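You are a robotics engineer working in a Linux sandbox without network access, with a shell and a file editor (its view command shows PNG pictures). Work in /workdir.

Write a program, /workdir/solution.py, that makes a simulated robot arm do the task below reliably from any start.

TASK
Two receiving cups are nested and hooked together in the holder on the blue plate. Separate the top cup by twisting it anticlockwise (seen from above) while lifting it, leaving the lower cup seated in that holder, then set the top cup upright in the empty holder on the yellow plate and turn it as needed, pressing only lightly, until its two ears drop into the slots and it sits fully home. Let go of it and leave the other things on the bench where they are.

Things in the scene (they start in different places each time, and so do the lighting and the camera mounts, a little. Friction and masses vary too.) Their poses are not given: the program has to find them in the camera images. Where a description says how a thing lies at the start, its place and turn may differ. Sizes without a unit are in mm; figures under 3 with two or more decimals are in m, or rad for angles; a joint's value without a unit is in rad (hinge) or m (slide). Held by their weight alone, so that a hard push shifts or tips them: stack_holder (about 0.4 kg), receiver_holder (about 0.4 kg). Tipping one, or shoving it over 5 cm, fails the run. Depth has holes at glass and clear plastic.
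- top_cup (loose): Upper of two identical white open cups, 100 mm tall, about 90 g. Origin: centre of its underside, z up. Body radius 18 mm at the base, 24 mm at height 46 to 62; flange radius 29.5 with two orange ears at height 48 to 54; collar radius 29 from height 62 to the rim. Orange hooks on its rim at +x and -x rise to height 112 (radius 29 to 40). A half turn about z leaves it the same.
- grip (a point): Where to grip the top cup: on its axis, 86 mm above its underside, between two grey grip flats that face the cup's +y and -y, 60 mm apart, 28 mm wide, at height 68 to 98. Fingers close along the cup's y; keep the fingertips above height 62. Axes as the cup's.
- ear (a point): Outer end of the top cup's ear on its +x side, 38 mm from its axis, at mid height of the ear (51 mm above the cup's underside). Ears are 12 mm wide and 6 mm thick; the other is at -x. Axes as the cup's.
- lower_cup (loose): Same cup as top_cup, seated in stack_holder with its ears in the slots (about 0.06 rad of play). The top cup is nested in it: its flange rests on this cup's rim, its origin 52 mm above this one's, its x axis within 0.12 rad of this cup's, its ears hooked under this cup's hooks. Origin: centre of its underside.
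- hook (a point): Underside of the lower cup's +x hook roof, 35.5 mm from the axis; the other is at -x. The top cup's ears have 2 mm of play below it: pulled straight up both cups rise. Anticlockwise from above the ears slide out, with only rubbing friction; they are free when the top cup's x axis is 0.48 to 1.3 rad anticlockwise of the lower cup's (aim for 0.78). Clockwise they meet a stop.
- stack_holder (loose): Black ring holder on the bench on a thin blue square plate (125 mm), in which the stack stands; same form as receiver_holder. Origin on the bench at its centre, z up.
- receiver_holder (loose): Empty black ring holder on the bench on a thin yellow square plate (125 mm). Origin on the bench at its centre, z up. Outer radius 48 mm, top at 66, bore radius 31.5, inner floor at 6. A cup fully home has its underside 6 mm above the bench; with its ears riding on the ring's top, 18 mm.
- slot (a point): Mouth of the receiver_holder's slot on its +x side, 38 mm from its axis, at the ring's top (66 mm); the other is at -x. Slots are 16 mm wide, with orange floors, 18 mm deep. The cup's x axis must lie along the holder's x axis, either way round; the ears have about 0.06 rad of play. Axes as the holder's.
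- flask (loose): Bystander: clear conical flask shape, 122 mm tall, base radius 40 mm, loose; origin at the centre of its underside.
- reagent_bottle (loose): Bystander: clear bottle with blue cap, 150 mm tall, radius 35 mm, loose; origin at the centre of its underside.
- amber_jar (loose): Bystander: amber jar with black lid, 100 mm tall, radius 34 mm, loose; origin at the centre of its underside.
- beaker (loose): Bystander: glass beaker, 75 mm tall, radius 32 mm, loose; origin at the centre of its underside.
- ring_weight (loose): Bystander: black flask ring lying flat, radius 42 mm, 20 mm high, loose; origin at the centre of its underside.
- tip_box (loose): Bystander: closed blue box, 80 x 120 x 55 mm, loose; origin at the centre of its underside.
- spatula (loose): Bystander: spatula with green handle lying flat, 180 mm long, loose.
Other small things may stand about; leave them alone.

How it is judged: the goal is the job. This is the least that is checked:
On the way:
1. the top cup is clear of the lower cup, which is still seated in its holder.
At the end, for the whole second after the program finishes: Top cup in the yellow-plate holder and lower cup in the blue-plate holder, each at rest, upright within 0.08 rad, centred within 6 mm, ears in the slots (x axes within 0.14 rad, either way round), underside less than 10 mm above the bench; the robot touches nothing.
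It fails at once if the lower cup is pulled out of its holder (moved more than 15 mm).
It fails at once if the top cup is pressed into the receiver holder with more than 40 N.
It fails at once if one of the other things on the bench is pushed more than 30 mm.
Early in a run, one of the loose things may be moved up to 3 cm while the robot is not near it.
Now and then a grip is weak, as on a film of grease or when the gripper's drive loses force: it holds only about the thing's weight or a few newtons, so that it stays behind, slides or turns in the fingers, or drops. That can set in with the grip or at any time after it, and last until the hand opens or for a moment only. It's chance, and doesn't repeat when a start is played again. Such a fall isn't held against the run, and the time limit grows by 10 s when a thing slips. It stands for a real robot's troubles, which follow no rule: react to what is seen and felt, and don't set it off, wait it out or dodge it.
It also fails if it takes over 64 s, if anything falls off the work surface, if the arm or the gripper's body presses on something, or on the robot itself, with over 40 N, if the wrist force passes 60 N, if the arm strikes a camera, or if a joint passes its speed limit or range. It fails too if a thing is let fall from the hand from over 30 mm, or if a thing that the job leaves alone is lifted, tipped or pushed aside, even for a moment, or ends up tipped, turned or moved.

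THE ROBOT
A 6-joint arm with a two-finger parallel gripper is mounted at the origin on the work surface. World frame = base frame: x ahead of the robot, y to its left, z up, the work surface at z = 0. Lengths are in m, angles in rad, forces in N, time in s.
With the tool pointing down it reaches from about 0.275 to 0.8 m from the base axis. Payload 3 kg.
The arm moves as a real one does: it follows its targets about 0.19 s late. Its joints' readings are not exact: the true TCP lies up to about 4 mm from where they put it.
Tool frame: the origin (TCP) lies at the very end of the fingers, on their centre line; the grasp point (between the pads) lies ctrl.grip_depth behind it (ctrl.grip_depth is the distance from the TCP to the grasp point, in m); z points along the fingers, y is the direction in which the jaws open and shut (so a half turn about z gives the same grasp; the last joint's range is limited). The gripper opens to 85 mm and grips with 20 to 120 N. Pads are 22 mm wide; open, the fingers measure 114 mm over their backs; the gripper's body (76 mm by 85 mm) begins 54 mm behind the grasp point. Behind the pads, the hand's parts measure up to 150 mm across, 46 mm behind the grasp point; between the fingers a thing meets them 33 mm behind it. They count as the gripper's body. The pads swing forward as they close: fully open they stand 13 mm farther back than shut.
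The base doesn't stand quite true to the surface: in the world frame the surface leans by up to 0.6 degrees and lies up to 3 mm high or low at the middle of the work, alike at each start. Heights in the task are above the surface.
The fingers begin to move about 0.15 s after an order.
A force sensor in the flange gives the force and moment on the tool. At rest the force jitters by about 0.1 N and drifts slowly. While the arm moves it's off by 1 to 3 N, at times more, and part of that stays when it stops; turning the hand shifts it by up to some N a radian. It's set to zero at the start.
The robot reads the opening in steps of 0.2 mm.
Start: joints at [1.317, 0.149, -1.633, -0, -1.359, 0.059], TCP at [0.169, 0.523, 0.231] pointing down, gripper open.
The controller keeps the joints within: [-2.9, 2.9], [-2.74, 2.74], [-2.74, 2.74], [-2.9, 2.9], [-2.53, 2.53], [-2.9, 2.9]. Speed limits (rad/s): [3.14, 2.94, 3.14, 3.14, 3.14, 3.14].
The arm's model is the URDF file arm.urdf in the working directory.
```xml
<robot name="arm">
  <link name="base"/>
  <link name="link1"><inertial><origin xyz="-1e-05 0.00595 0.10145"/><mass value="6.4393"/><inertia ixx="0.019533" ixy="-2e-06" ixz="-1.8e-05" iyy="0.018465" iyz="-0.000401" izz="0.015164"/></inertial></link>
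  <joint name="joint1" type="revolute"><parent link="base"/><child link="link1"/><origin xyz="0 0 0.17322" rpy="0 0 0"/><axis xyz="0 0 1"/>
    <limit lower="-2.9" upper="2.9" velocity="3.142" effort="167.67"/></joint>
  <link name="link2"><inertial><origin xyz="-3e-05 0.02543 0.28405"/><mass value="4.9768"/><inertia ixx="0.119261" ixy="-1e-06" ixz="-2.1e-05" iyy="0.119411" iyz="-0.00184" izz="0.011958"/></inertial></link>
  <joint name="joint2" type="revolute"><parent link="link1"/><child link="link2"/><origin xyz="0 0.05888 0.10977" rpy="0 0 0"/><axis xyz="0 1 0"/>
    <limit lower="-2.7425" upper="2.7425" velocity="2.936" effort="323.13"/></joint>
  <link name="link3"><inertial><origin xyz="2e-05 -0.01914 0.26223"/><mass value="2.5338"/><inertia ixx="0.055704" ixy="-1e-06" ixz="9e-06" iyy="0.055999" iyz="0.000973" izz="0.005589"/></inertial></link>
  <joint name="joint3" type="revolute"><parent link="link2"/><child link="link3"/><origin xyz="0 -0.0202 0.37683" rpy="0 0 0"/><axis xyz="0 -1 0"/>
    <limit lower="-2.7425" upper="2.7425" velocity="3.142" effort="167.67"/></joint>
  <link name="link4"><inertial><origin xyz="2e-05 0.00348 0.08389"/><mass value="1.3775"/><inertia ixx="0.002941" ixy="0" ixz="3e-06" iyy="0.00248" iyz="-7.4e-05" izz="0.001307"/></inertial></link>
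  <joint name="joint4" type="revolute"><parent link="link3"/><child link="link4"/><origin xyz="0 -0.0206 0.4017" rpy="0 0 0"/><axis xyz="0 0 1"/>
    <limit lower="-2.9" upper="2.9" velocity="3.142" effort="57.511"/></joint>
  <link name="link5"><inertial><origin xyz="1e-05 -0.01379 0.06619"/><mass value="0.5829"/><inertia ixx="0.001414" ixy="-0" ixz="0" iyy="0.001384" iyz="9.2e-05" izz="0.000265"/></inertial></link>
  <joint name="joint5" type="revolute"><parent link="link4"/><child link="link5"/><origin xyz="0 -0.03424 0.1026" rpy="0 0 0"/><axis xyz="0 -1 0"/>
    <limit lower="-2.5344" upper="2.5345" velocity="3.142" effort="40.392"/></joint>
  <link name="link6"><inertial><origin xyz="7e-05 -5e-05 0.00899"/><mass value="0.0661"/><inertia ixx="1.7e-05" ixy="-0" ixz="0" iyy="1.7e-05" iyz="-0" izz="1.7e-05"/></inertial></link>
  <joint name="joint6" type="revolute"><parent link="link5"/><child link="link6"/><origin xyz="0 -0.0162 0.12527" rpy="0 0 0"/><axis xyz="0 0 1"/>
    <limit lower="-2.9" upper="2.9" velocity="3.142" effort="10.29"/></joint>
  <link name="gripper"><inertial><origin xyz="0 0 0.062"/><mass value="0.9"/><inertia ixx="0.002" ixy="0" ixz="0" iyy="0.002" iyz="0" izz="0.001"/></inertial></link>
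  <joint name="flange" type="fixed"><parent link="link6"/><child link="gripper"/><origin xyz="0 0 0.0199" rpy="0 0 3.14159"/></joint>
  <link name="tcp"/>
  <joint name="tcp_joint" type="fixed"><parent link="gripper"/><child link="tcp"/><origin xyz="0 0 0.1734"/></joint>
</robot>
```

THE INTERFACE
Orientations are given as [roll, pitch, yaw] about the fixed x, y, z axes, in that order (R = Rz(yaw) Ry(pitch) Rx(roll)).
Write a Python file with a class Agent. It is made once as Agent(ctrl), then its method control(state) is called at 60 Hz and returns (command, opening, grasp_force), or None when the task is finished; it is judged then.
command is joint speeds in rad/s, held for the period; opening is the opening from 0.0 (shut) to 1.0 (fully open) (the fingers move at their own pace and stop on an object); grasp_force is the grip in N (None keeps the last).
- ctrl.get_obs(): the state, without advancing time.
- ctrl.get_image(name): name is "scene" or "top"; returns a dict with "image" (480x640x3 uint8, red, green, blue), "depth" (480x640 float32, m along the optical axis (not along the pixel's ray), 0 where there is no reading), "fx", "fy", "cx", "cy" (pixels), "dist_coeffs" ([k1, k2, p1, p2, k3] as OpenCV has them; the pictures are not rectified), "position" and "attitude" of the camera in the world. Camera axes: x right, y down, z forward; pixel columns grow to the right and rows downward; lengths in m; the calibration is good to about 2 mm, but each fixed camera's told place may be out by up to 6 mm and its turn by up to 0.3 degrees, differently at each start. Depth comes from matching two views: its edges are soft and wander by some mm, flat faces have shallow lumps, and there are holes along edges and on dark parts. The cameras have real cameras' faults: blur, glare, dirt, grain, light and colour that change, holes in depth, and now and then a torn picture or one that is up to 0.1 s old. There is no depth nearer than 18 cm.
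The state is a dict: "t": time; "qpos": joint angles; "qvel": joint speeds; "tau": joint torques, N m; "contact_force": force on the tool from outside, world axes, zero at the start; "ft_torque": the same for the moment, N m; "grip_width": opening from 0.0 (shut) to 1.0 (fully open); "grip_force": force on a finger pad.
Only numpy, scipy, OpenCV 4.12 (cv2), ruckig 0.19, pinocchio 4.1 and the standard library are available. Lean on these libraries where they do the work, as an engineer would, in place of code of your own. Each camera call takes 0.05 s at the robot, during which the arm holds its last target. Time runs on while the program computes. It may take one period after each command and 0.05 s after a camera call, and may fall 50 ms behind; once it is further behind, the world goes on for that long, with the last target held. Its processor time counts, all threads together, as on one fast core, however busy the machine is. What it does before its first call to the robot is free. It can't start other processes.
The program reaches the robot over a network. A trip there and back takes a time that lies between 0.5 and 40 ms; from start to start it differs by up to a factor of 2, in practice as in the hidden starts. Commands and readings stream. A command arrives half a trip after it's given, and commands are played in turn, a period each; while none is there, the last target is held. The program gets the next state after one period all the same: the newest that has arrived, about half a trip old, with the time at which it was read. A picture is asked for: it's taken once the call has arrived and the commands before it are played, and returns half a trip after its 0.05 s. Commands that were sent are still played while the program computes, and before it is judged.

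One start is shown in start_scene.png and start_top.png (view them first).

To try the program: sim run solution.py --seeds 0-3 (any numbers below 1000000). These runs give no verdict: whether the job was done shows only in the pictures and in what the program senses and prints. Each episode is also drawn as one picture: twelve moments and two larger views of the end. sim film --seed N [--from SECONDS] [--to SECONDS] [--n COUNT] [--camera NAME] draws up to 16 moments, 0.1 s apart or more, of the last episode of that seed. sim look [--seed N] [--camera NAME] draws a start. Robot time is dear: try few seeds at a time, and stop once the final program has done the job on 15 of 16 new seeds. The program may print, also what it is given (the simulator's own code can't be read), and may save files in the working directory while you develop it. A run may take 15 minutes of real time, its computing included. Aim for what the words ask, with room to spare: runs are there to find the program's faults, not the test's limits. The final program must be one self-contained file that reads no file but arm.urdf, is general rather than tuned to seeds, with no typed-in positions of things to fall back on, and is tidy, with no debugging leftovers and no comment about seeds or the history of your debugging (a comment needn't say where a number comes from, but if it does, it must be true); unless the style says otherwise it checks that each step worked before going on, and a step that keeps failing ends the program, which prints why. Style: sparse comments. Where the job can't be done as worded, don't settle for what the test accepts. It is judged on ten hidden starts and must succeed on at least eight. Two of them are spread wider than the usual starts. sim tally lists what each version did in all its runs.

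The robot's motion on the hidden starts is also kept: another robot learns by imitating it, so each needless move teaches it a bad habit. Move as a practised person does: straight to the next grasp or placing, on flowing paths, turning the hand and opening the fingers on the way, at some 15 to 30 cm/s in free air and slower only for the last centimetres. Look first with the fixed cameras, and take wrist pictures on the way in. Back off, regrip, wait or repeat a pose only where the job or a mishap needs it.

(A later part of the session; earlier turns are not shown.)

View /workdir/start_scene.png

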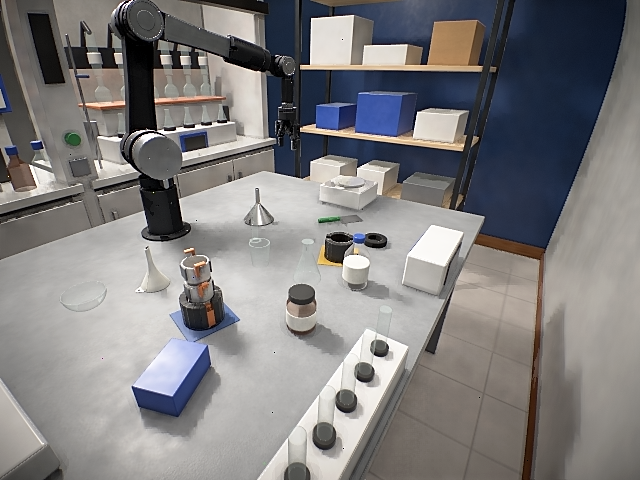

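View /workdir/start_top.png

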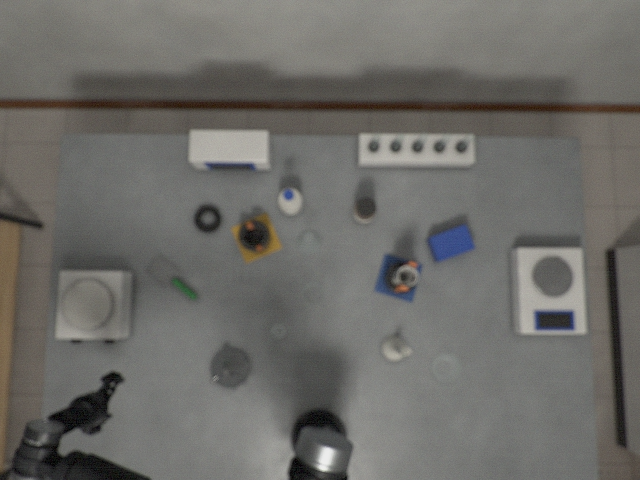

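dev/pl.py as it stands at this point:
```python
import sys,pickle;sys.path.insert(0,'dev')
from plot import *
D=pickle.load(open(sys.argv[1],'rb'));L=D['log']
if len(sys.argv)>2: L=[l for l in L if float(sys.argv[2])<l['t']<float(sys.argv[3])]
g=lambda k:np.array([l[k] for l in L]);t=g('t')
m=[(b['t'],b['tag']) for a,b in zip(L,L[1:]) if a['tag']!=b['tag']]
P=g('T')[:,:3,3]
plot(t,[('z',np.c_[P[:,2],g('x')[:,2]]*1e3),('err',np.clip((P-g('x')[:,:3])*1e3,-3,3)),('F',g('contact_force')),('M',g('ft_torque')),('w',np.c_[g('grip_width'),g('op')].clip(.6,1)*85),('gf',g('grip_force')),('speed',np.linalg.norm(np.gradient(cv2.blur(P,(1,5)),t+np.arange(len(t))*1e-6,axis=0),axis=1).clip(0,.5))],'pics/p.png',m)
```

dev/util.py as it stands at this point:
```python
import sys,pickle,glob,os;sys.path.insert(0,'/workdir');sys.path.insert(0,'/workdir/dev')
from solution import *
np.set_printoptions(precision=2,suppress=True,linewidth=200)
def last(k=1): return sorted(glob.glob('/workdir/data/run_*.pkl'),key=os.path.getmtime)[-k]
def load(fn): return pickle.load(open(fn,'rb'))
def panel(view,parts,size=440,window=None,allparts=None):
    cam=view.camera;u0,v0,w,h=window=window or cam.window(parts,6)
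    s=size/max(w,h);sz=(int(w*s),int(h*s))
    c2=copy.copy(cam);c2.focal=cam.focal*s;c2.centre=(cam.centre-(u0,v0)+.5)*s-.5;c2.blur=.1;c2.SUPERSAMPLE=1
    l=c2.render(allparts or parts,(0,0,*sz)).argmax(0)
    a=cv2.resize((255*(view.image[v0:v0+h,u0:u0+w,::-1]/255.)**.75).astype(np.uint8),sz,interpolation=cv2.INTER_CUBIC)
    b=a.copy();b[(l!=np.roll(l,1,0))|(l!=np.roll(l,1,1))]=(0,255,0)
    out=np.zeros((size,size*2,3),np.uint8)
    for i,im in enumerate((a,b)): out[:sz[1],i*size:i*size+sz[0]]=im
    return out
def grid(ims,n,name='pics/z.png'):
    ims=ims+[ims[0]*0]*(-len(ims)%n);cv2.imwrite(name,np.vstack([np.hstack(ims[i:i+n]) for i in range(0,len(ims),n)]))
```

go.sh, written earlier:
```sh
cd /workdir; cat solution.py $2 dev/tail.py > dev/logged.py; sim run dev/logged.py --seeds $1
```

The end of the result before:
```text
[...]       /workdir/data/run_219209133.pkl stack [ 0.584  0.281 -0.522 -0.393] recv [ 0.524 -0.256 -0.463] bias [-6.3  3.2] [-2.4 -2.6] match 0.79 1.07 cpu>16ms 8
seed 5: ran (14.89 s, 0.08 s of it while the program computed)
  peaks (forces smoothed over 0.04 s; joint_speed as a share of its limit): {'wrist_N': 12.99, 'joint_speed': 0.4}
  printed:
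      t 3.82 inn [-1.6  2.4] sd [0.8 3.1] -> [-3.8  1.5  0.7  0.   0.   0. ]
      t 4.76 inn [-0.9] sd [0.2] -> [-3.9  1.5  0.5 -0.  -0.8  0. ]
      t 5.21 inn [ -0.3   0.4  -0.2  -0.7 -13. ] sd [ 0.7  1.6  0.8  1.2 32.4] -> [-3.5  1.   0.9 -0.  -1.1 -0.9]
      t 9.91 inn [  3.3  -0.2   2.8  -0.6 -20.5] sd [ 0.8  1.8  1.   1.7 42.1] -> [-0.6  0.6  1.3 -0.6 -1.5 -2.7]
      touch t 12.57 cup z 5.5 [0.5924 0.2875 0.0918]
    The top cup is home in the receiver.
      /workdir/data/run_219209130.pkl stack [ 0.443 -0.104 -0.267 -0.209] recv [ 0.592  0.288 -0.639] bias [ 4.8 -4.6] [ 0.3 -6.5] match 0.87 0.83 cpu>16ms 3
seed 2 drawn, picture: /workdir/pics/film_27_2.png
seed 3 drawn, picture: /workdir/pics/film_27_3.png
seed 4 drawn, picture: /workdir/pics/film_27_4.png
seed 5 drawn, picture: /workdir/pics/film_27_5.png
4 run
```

```bash
cd /workdir; python3 dev/pl.py data/run_219209183.pkl; bash dev/go.sh 6-7 | grep -v drawn;  bash dev/go.sh 9-15 | grep -v drawn
```

View /workdir/pics/film_27_5.png

View /workdir/pics/p.png

```text
seed 6: ran (13.99 s, 0.07 s of it while the program computed)
  peaks (forces smoothed over 0.04 s; joint_speed as a share of its limit): {'wrist_N': 13.12, 'joint_speed': 0.4}
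  printed:
      t 3.07 inn [-2.9  5.7] sd [0.9 3.4] -> [-4.1  2.3  1.5  0.   0.   0. ]
      t 3.95 inn [-1.7] sd [0.2] -> [-4.1  2.4  1.2 -0.  -1.4  0. ]
      t 4.47 inn [ 0.3  2.3  0.   0.1 -6.1] sd [ 0.8  1.7  1.   1.4 38.4] -> [-4.3  3.1  2.2 -0.2 -2.4 -0.4]
      t 9.19 inn [-0.7  0.7 -0.6  0.4  0. ] sd [ 0.7  1.7  0.6  1.3 27.4] -> [-4.8  2.9  2.4 -0.2 -2.5 -0.4]
      touch t 11.68 cup z 6.6 [ 0.5445 -0.1088  0.0928]
    The top cup is home in the receiver.
      /workdir/data/run_219271386.pkl stack [ 0.597  0.307 -0.142 -0.126] recv [ 0.539 -0.106 -0.233] bias [ 1.7 -5.5] [ 2.8 -4.1] match 0.59 1.05 cpu>16ms 5
seed 7: ran (18.2 s, 0.06 s of it while the program computed)
  peaks (forces smoothed over 0.04 s; joint_speed as a share of its limit): {'wrist_N': 13.47, 'joint_speed': 0.39}
  printed:
      t 4.17 inn [-2.4  2.8] sd [0.7 3. ] -> [-5.3 -1.1  0.8  0.   0.   0. ]
      t 5.11 inn [-1.] sd [0.2] -> [-5.3 -1.1  0.6 -0.  -0.9  0. ]
      t 5.57 inn [-0.4  0.6  1.3  0.4 15.8] sd [ 0.7  1.6  0.5  1.1 25.3] -> [-6.5 -0.   0.6  2.2 -0.8  1.9]
      t 10.25 inn [-1.7  0.4 -2.8 -0.5 -0.5] sd [ 0.8  1.8  0.6  1.4 24.8] -> [-8.1 -0.4  0.6  1.3 -0.9  2.4]
      touch t 11.62 cup z 17.4 [0.6029 0.2028 0.1037]
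      t 11.72 inn [0.4] sd [0.2] -> [-8.  -0.6  0.9  1.3 -0.8  2.4]
      t 12.17 inn [-0.1 -0.3 -0.3 -1.7 -1.4] sd [ 0.8  1.7  0.7  1.2 28.1] -> [-7.5 -1.6  1.   1.1 -1.   2.2]
       blocked: tried [ 1.3 -0.8 -0.1] contact [-17.  -7.] load [-1.42 -0.6   8.46 -0.18  0.42 -0.04] holder [  0.   -0.  -12.6] nudge [-0.4  1.6  0.9]
      touch t 15.88 cup z 5.9 [0.6018 0.2053 0.0918]
    The top cup is home in the receiver.
      /workdir/data/run_219271458.pkl stack [ 0.472 -0.209 -0.337 -0.23 ] recv [0.595 0.203 0.452] bias [ 6.2 -0.4] [ 8.5 -1. ] match 0.82 0.82 cpu>16ms 6
2 run
seed 9: ran (18.01 s, 0.05 s of it while the program computed)
  peaks (forces smoothed over 0.04 s; joint_speed as a share of its limit): {'wrist_N': 13.47, 'joint_speed': 0.4}
  printed:
      t 4.09 inn [-0.8  6. ] sd [0.7 3.3] -> [3.8 2.3 1.5 0.  0.  0. ]
      t 4.96 inn [-1.7] sd [0.2] -> [ 3.8  2.4  1.2 -0.  -1.4  0. ]
      t 5.47 inn [-0.   1.8 -0.1  0.8  2.6] sd [ 0.7  1.5  0.6  1.  24.2] -> [ 3.   3.4  1.8 -0.2 -2.   0.3]
      t 10.01 inn [ 1.6  1.6  1.7 -0.9 -3.5] sd [ 0.8  1.8  0.8  1.4 29. ] -> [ 4.5  3.5  2.5 -0.1 -2.7 -0.2]
      touch t 11.28 cup z 17.6 [0.5201 0.2442 0.1038]
      t 11.38 inn [0.3] sd [0.2] -> [ 4.6  3.4  2.7 -0.1 -2.7 -0.2]
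      t 11.82 inn [ 0.2 -0.2 -0.1 -1.3 -0.2] sd [ 0.9  1.6  0.9  1.2 34.5] -> [ 5.1  2.7  2.9 -0.2 -2.8 -0.4]
       blocked: tried [ 0.9 -0.7 -0.2] contact [26.  3.] load [-2.11 -1.05  7.76 -0.18  0.21 -0.02] holder [-0.1  0.1 -6.9] nudge [-0.8  1.3  0.2]
      touch t 15.69 cup z 6.1 [0.5188 0.2463 0.0921]
    The top cup is home in the receiver.
      /workdir/data/run_219322015.pkl stack [ 0.618 -0.117  0.328  0.376] recv [0.524 0.247 0.574] bias [-10.4  -3.7] [-12.1  -2.4] match 0.83 0.92 cpu>16ms 2
seed 10: ran (14.5 s, 0.14 s of it while the program computed)
  peaks (forces smoothed over 0.04 s; joint_speed as a share of its limit): {'wrist_N': 12.13, 'joint_speed': 0.4}
  printed:
      t 3.14 inn [-0.9  4.5] sd [0.9 3.4] -> [-1.9 -2.6  1.2  0.   0.   0. ]
      t 4.10 inn [-1.5] sd [0.2] -> [-1.9 -2.6  0.9 -0.  -1.2  0. ]
      t 4.55 inn [ 0.6  0.6 -1.4  0.  -3.3] sd [ 0.8  1.6  1.   1.7 43.9] -> [-1.7 -2.7  1.3 -1.9 -1.6 -0.1]
      t 9.73 inn [-2.1  2.  -1.6  1.2 -3.7] sd [ 0.7  1.7  0.5  1.2 22.4] -> [-3.  -3.8  1.9 -1.9 -2.  -1. ]
      touch t 12.18 cup z 6.9 [ 0.5249 -0.3103  0.093 ]
    The top cup is home in the receiver.
      /workdir/data/run_219321620.pkl stack [ 0.565  0.23  -0.417 -0.397] recv [ 0.52  -0.315  0.474] bias [1.  5.2] [1.8 6.2] match 0.78 1.00 cpu>16ms 1
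seed 11: ran (16.42 s, 0.08 s of it while the program computed)
  peaks (forces smoothed over 0.04 s; joint_speed as a share of its limit): {'wrist_N': 15.76, 'joint_speed': 0.39}
  printed:
      t 2.43 inn [-6.2  3.4] sd [0.8 2.9] -> [-5.8 -0.4  1.   0.   0.   0. ]
      t 3.44 inn [-1.2] sd [0.2] -> [-5.8 -0.3  0.9 -0.  -1.   0. ]
      t 3.89 inn [-0.3  1.1 -0.3 -0.2  8.1] sd [ 0.8  1.6  1.   1.2 34. ] -> [-6.  -0.4  1.4  0.1 -1.6  0.7]
      t 8.74 inn [ 2.4  2.6  2.1  3.8 -1.8] sd [ 0.7  1.7  0.6  1.2 25.9] -> [-7.6  3.5  1.4 -0.6 -1.3  0.6]
      touch t 10.03 cup z 18.1 [ 0.4361 -0.1805  0.104 ]
      t 10.12 inn [-0.1] sd [0.2] -> [-7.6  3.6  1.3 -0.6 -1.3  0.6]
      t 10.57 inn [ 0.3 -0.7  0.3 -0.6  4.7] sd [ 0.7  1.5  0.6  1.  28. ] -> [-7.2  3.4  1.2 -0.5 -1.2  1.2]
       blocked: tried [ 1.5 -0.6  0.1] contact [35. -6.] load [-2.42  0.57  7.24  0.06  0.21  0.01] holder [0.  0.2 3. ] nudge [-1.1  0.7  1. ]
      touch t 14.11 cup z 6.7 [ 0.4338 -0.1798  0.0927]
    The top cup is home in the receiver.
      /workdir/data/run_219322015.pkl stack [ 0.366  0.288 -0.562 -0.478] recv [ 0.427 -0.176 -0.522] bias [ 1.4 -5.1] [ 2.2 -6.7] match 0.83 1.00 cpu>16ms 2
seed 12: ran (14.97 s, 0.07 s of it while the program computed)
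  peaks (forces smoothed over 0.04 s; joint_speed as a share of its limit): {'wrist_N': 16.94, 'joint_speed': 0.4}
  printed:
      t 3.84 inn [-1.1  4.6] sd [0.8 3.1] -> [-1.2 -1.4  1.3  0.   0.   0. ]
      t 4.71 inn [-1.4] sd [0.2] -> [-1.2 -1.3  1.  -0.  -1.2  0. ]
      t 5.23 inn [ 0.1  1.3  1.   0.8 17.2] sd [ 0.7  1.6  0.6  1.1 28. ] -> [-2.3  0.   1.3  1.3 -1.4  1.8]
      t 10.03 inn [  1.8   1.2   0.2   1.  -30.5] sd [ 0.8  1.8  0.8  1.5 31.9] -> [-1.6  0.6  1.6  2.1 -1.7 -1.9]
      touch t 12.65 cup z 5.8 [0.4833 0.3266 0.0919]
    The top cup is home in the receiver.
      /workdir/data/run_219322107.pkl stack [ 0.441 -0.12  -0.385 -0.322] recv [ 0.48   0.328 -0.536] bias [-0.5  2.3] [-1.3  1.4] match 0.89 1.01 cpu>16ms 1
seed 13: ran (14.63 s, 0.07 s of it while the program computed)
  peaks (forces smoothed over 0.04 s; joint_speed as a share of its limit): {'wrist_N': 13.68, 'joint_speed': 0.4}
  printed:
      t 3.91 inn [-1.1  3.1] sd [0.8 3.1] -> [-0.4  2.1  0.9  0.   0.   0. ]
      t 4.84 inn [-1.1] sd [0.2] -> [-0.4  2.1  0.7 -0.  -0.9  0. ]
      t 5.29 inn [ -0.    0.9   1.3  -0.5 -12.4] sd [ 0.7  1.6  0.7  1.1 29.5] -> [-0.8  2.7  1.   1.9 -1.2 -1.2]
      t 9.68 inn [ -1.1  -0.9  -0.2  -0.7 -18.8] sd [ 0.8  1.7  0.8  1.5 34.2] -> [-1.2  2.2  0.7  1.6 -1.1 -2.9]
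      touch t 12.32 cup z 5.6 [0.5771 0.1938 0.092 ]
    The top cup is home in the receiver.
      /workdir/data/run_219355680.pkl stack [ 0.487 -0.119 -0.285 -0.244] recv [ 0.574  0.197 -0.695] bias [-2.1 -4.9] [-2.6 -4.6] match 0.92 0.90 cpu>16ms 1
seed 14: ran (22.37 s, 0.14 s of it while the program computed)
  peaks (forces smoothed over 0.04 s; joint_speed as a share of its limit): {'wrist_N': 14.75, 'joint_speed': 0.4}
  printed:
      t 4.31 inn [-0.6  5.6] sd [0.8 3. ] -> [-2.1  3.7  1.5  0.   0.   0. ]
      t 5.19 inn [-1.7] sd [0.2] -> [-2.2  3.8  1.3 -0.  -1.5  0. ]
      t 5.72 inn [ 0.1  2.9  2.7  2.5 13.1] sd [ 0.8  1.7  0.6  1.1 26.7] -> [-5.6  6.3  1.6  2.7 -1.8  1.1]
      t 10.93 inn [-3.   1.5 -3.3  0.3  3.3] sd [ 0.8  1.9  0.7  1.5 26. ] -> [-8.7  6.5  1.7  2.5 -1.8  2.5]
      touch t 12.52 cup z 16.6 [0.6514 0.2552 0.1028]
      t 12.62 inn [1.3] sd [0.2] -> [-8.5  6.   2.4  2.5 -1.5  2.6]
      t 13.07 inn [-0.5 -0.3 -0.3 -0.9 -5.3] sd [ 0.8  1.7  0.7  1.3 29.7] -> [-8.5  5.5  2.4  2.5 -1.5  2.2]
       blocked: tried [1.9 0.3 0.7] contact [ 9. -0.] load [-1.77  1.63  8.25  0.31  0.27  0.01] holder [ 0.1 -0.5 17.2] nudge [-0.5  0.2  0.9]
      touch t 15.57 cup z 18.1 [0.6503 0.2539 0.1032]
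      t 15.67 inn [-0.3] sd [0.2] -> [-8.5  5.7  2.4  2.5 -1.5  2.1]
      t 16.12 inn [-0.1  0.1 -0.3 -0.7 -1.9] sd [ 0.8  1.7  0.7  1.4 30.2] -> [-8.5  5.4  2.4  2.5 -1.6  2. ]
       blocked: tried [ 0.5 -1.  -0.2] contact [11. -3.] load [-1.79 -0.52  6.88 -0.12  0.27 -0.01] holder [ 0.  -1.1 16.5] nudge [-0.8  1.3  0.2]
      touch t 20.00 cup z 6.7 [0.6495 0.2564 0.0919]
    The top cup is home in the receiver.
      /workdir/data/run_219357086.pkl stack [ 0.428 -0.255  0.45   0.474] recv [0.644 0.261 0.306] bias [ 1.2 -7. ] [ 2.8 -5.4] match 0.84 0.98 cpu>16ms 1
seed 15: ran (14.15 s, 0.14 s of it while the program computed)
  peaks (forces smoothed over 0.04 s; joint_speed as a share of its limit): {'wrist_N': 12.34, 'joint_speed': 0.4}
  printed:
      t 2.84 inn [0.8 3.6] sd [0.9 3.4] -> [1.7 3.2 0.9 0.  0.  0. ]
      t 3.79 inn [-1.2] sd [0.2] -> [ 1.6  3.2  0.7 -0.  -1.   0. ]
      t 4.25 inn [ 0.6 -0.4 -1.3 -0.2  2.7] sd [ 0.8  1.7  0.9  1.6 44.8] -> [ 2.1  2.5  0.6 -1.8 -0.9  0.4]
      t 9.32 inn [-0.3  1.3 -1.5 -0.  -0.4] sd [ 0.8  1.7  0.5  1.2 22.5] -> [ 1.9  1.8  1.2 -2.8 -1.5  0.7]
      touch t 11.83 cup z 6.5 [ 0.6481 -0.1219  0.0928]
    The top cup is home in the receiver.
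      /workdir/data/run_219358781.pkl stack [ 0.512  0.321 -0.547 -0.491] recv [ 0.647 -0.119 -0.22 ] bias [-2.7 -5.5] [-5.1 -4.6] match 0.88 0.91 cpu>16ms 1
7 run
```

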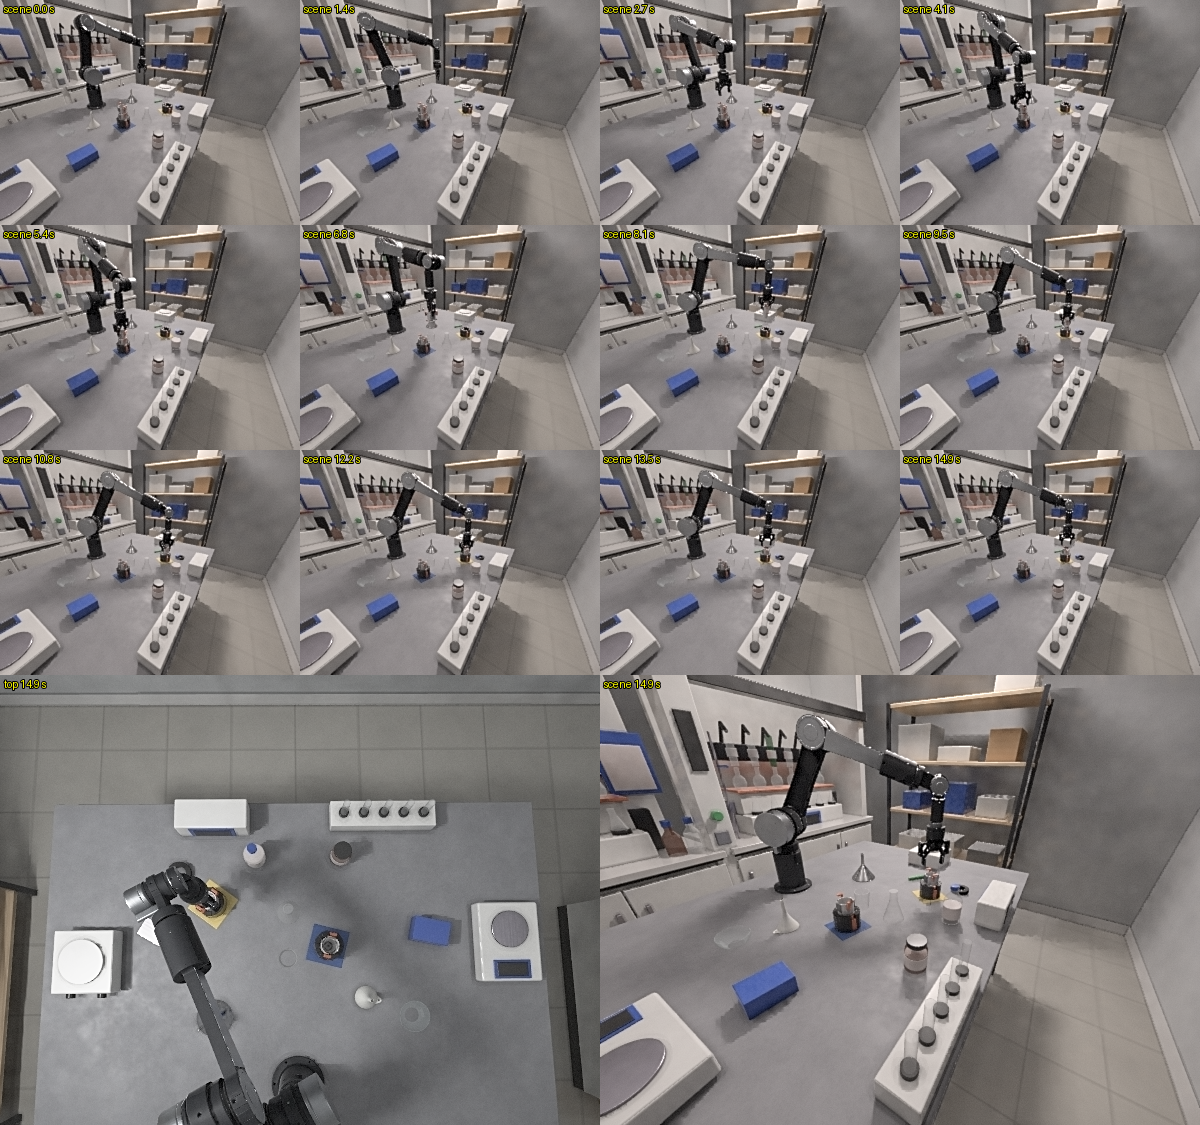

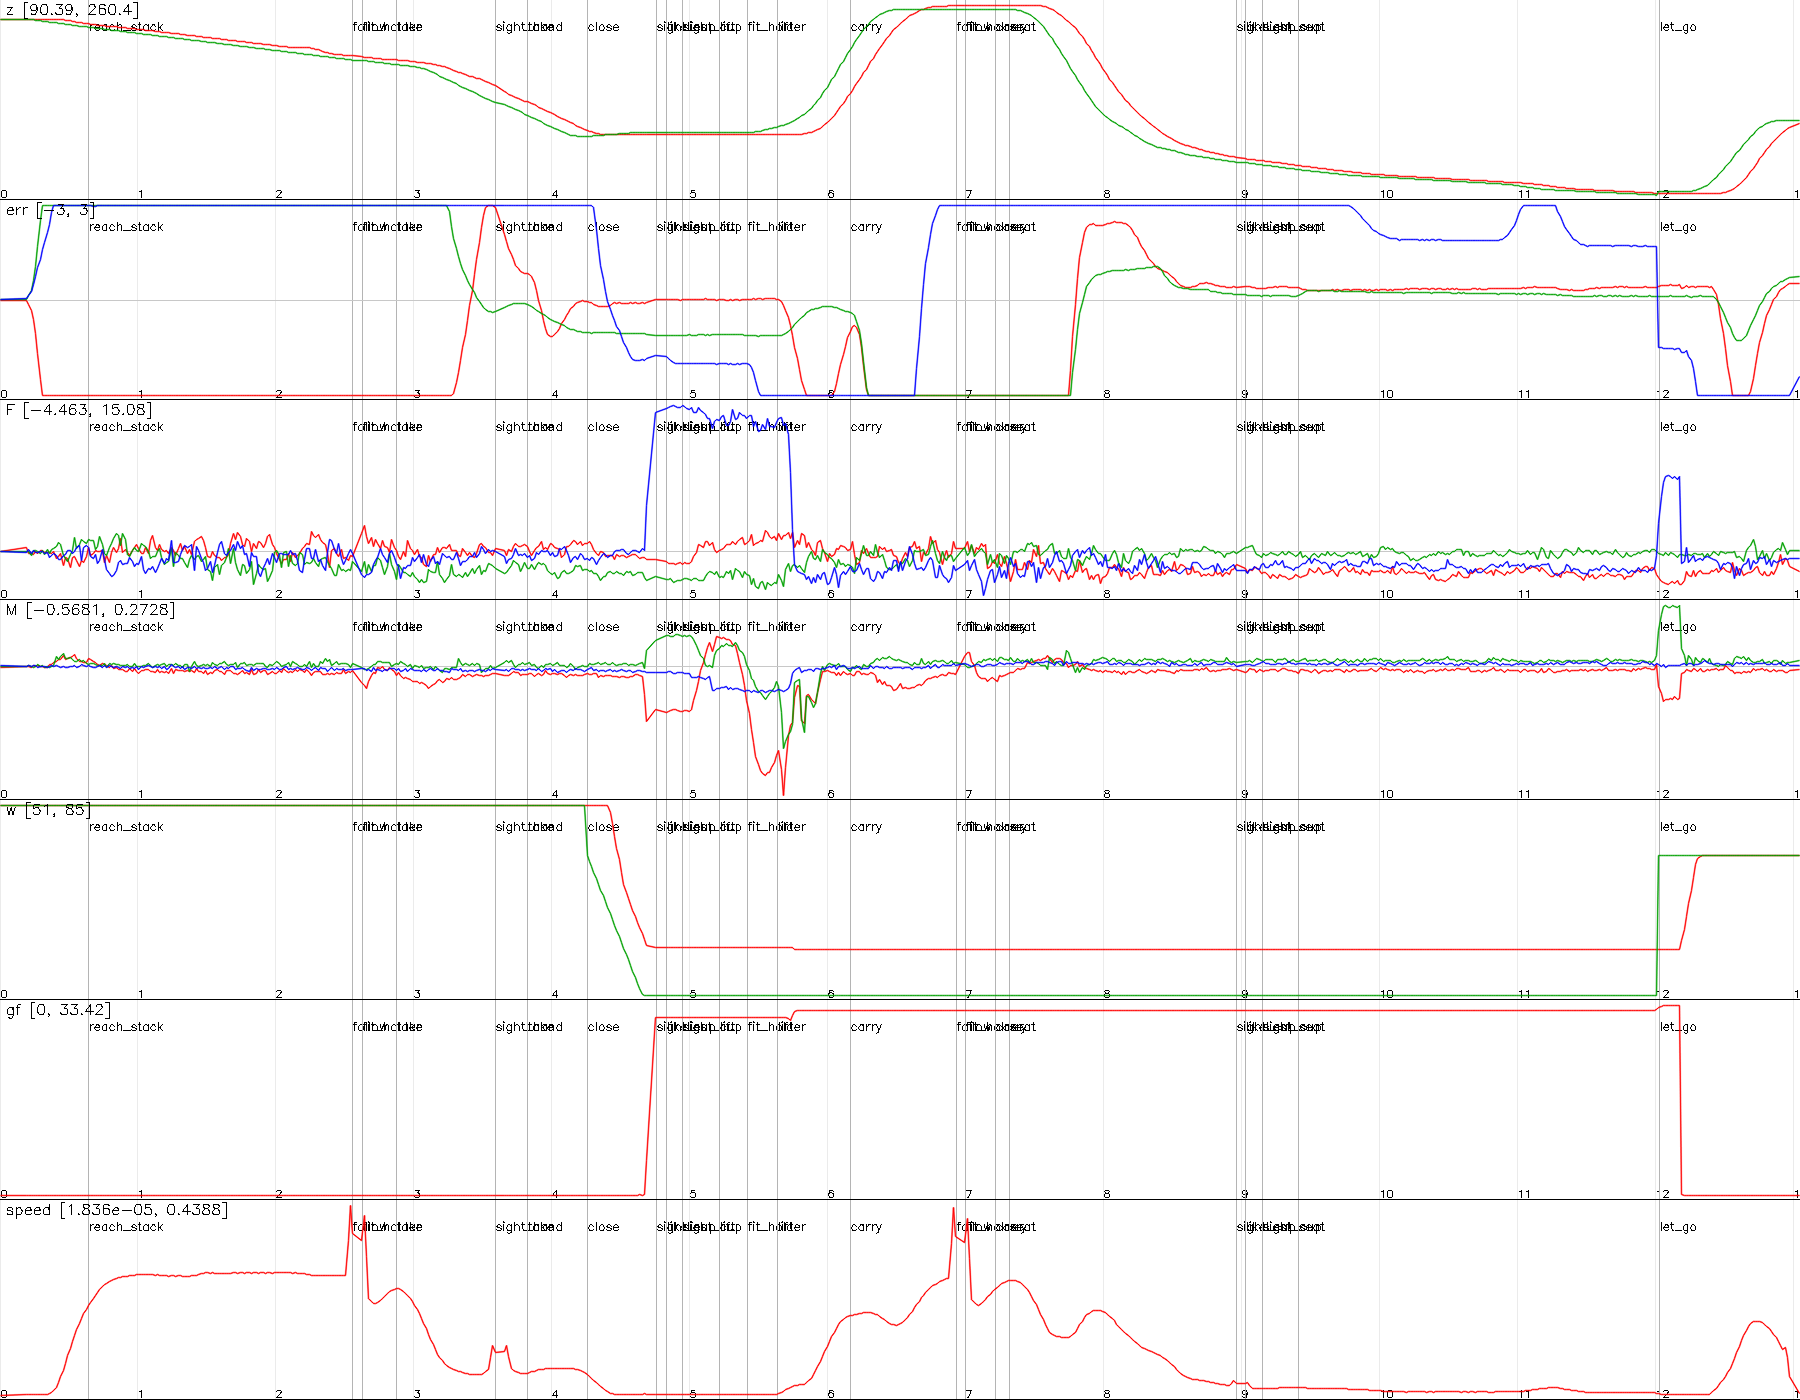

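```bash
cd /workdir; cat > dev/t7.py <<'E'
from util import *
F=sorted(glob.glob('data/run_*.pkl'),key=os.path.getmtime)[2:]
A=[];b=[]
for fn in F:
    try: D=load(fn)
    except Exception as e: print(fn,e);continue
    L=D['log'];g=next(l for l in L if l['grip_force']>10);i=next(i for i,l in enumerate(L) if l['tag']=='let_go');h=L[i]
    pg,ph=g['T'][:3,3],h['T'][:3,3];print(fn,pg*1e3,ph*1e3,(ph[2]-pg[2]+.052)*1e3)
    A.append([*(ph-pg)[:2],1]);b.append(ph[2]-pg[2]+.052)
c=np.linalg.lstsq(A,b,rcond=None)[0];print(c*1e3,(b-A@c)*1e3)
E
python3 dev/t7.py
```

```text
data/run_219209158.pkl [581.04 158.64 144.16] [ 575.77 -105.67   92.6 ] 0.4446163212964774
data/run_219209133.pkl [583.71 282.43 144.28] [ 526.94 -258.48   92.95] 0.6757876095277657
data/run_219209130.pkl [ 447.28 -106.59  144.23] [592.42 287.5   91.78] -0.4460881731006075
data/run_219209183.pkl [ 431.04 -118.35  144.26] [519.89 144.71  92.05] -0.20611650900500406
data/run_219271386.pkl [601.61 304.88 144.21] [ 544.52 -108.75   92.75] 0.544179714699923
data/run_219271458.pkl [ 477.71 -208.78  144.24] [601.76 205.33  91.8 ] -0.4426984843148504
data/run_219321620.pkl [567.64 232.36 144.33] [ 524.86 -310.31   93.02] 0.6899587179509601
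data/run_219322107.pkl [ 442.38 -119.23  144.18] [483.29 326.57  91.88] -0.29518748693731917
data/run_219322015.pkl [ 614.87 -119.75  144.19] [518.78 246.26  92.07] -0.12532934291201864
data/run_219355680.pkl [ 487.26 -121.73  144.26] [577.12 193.78  91.99] -0.2637272298906049
data/run_219358781.pkl [511.12 317.56 144.33] [ 648.08 -121.86   92.82] 0.48975641392785124
data/run_219357086.pkl [ 429.82 -259.82  144.21] [649.46 256.41  91.87] -0.3434200586346567
[-0.58 -0.97  0.13] [ 0.05 -0.01 -0.11 -0.03 -0.02 -0.1   0.01  0.03  0.05 -0.04  0.01  0.15]
```

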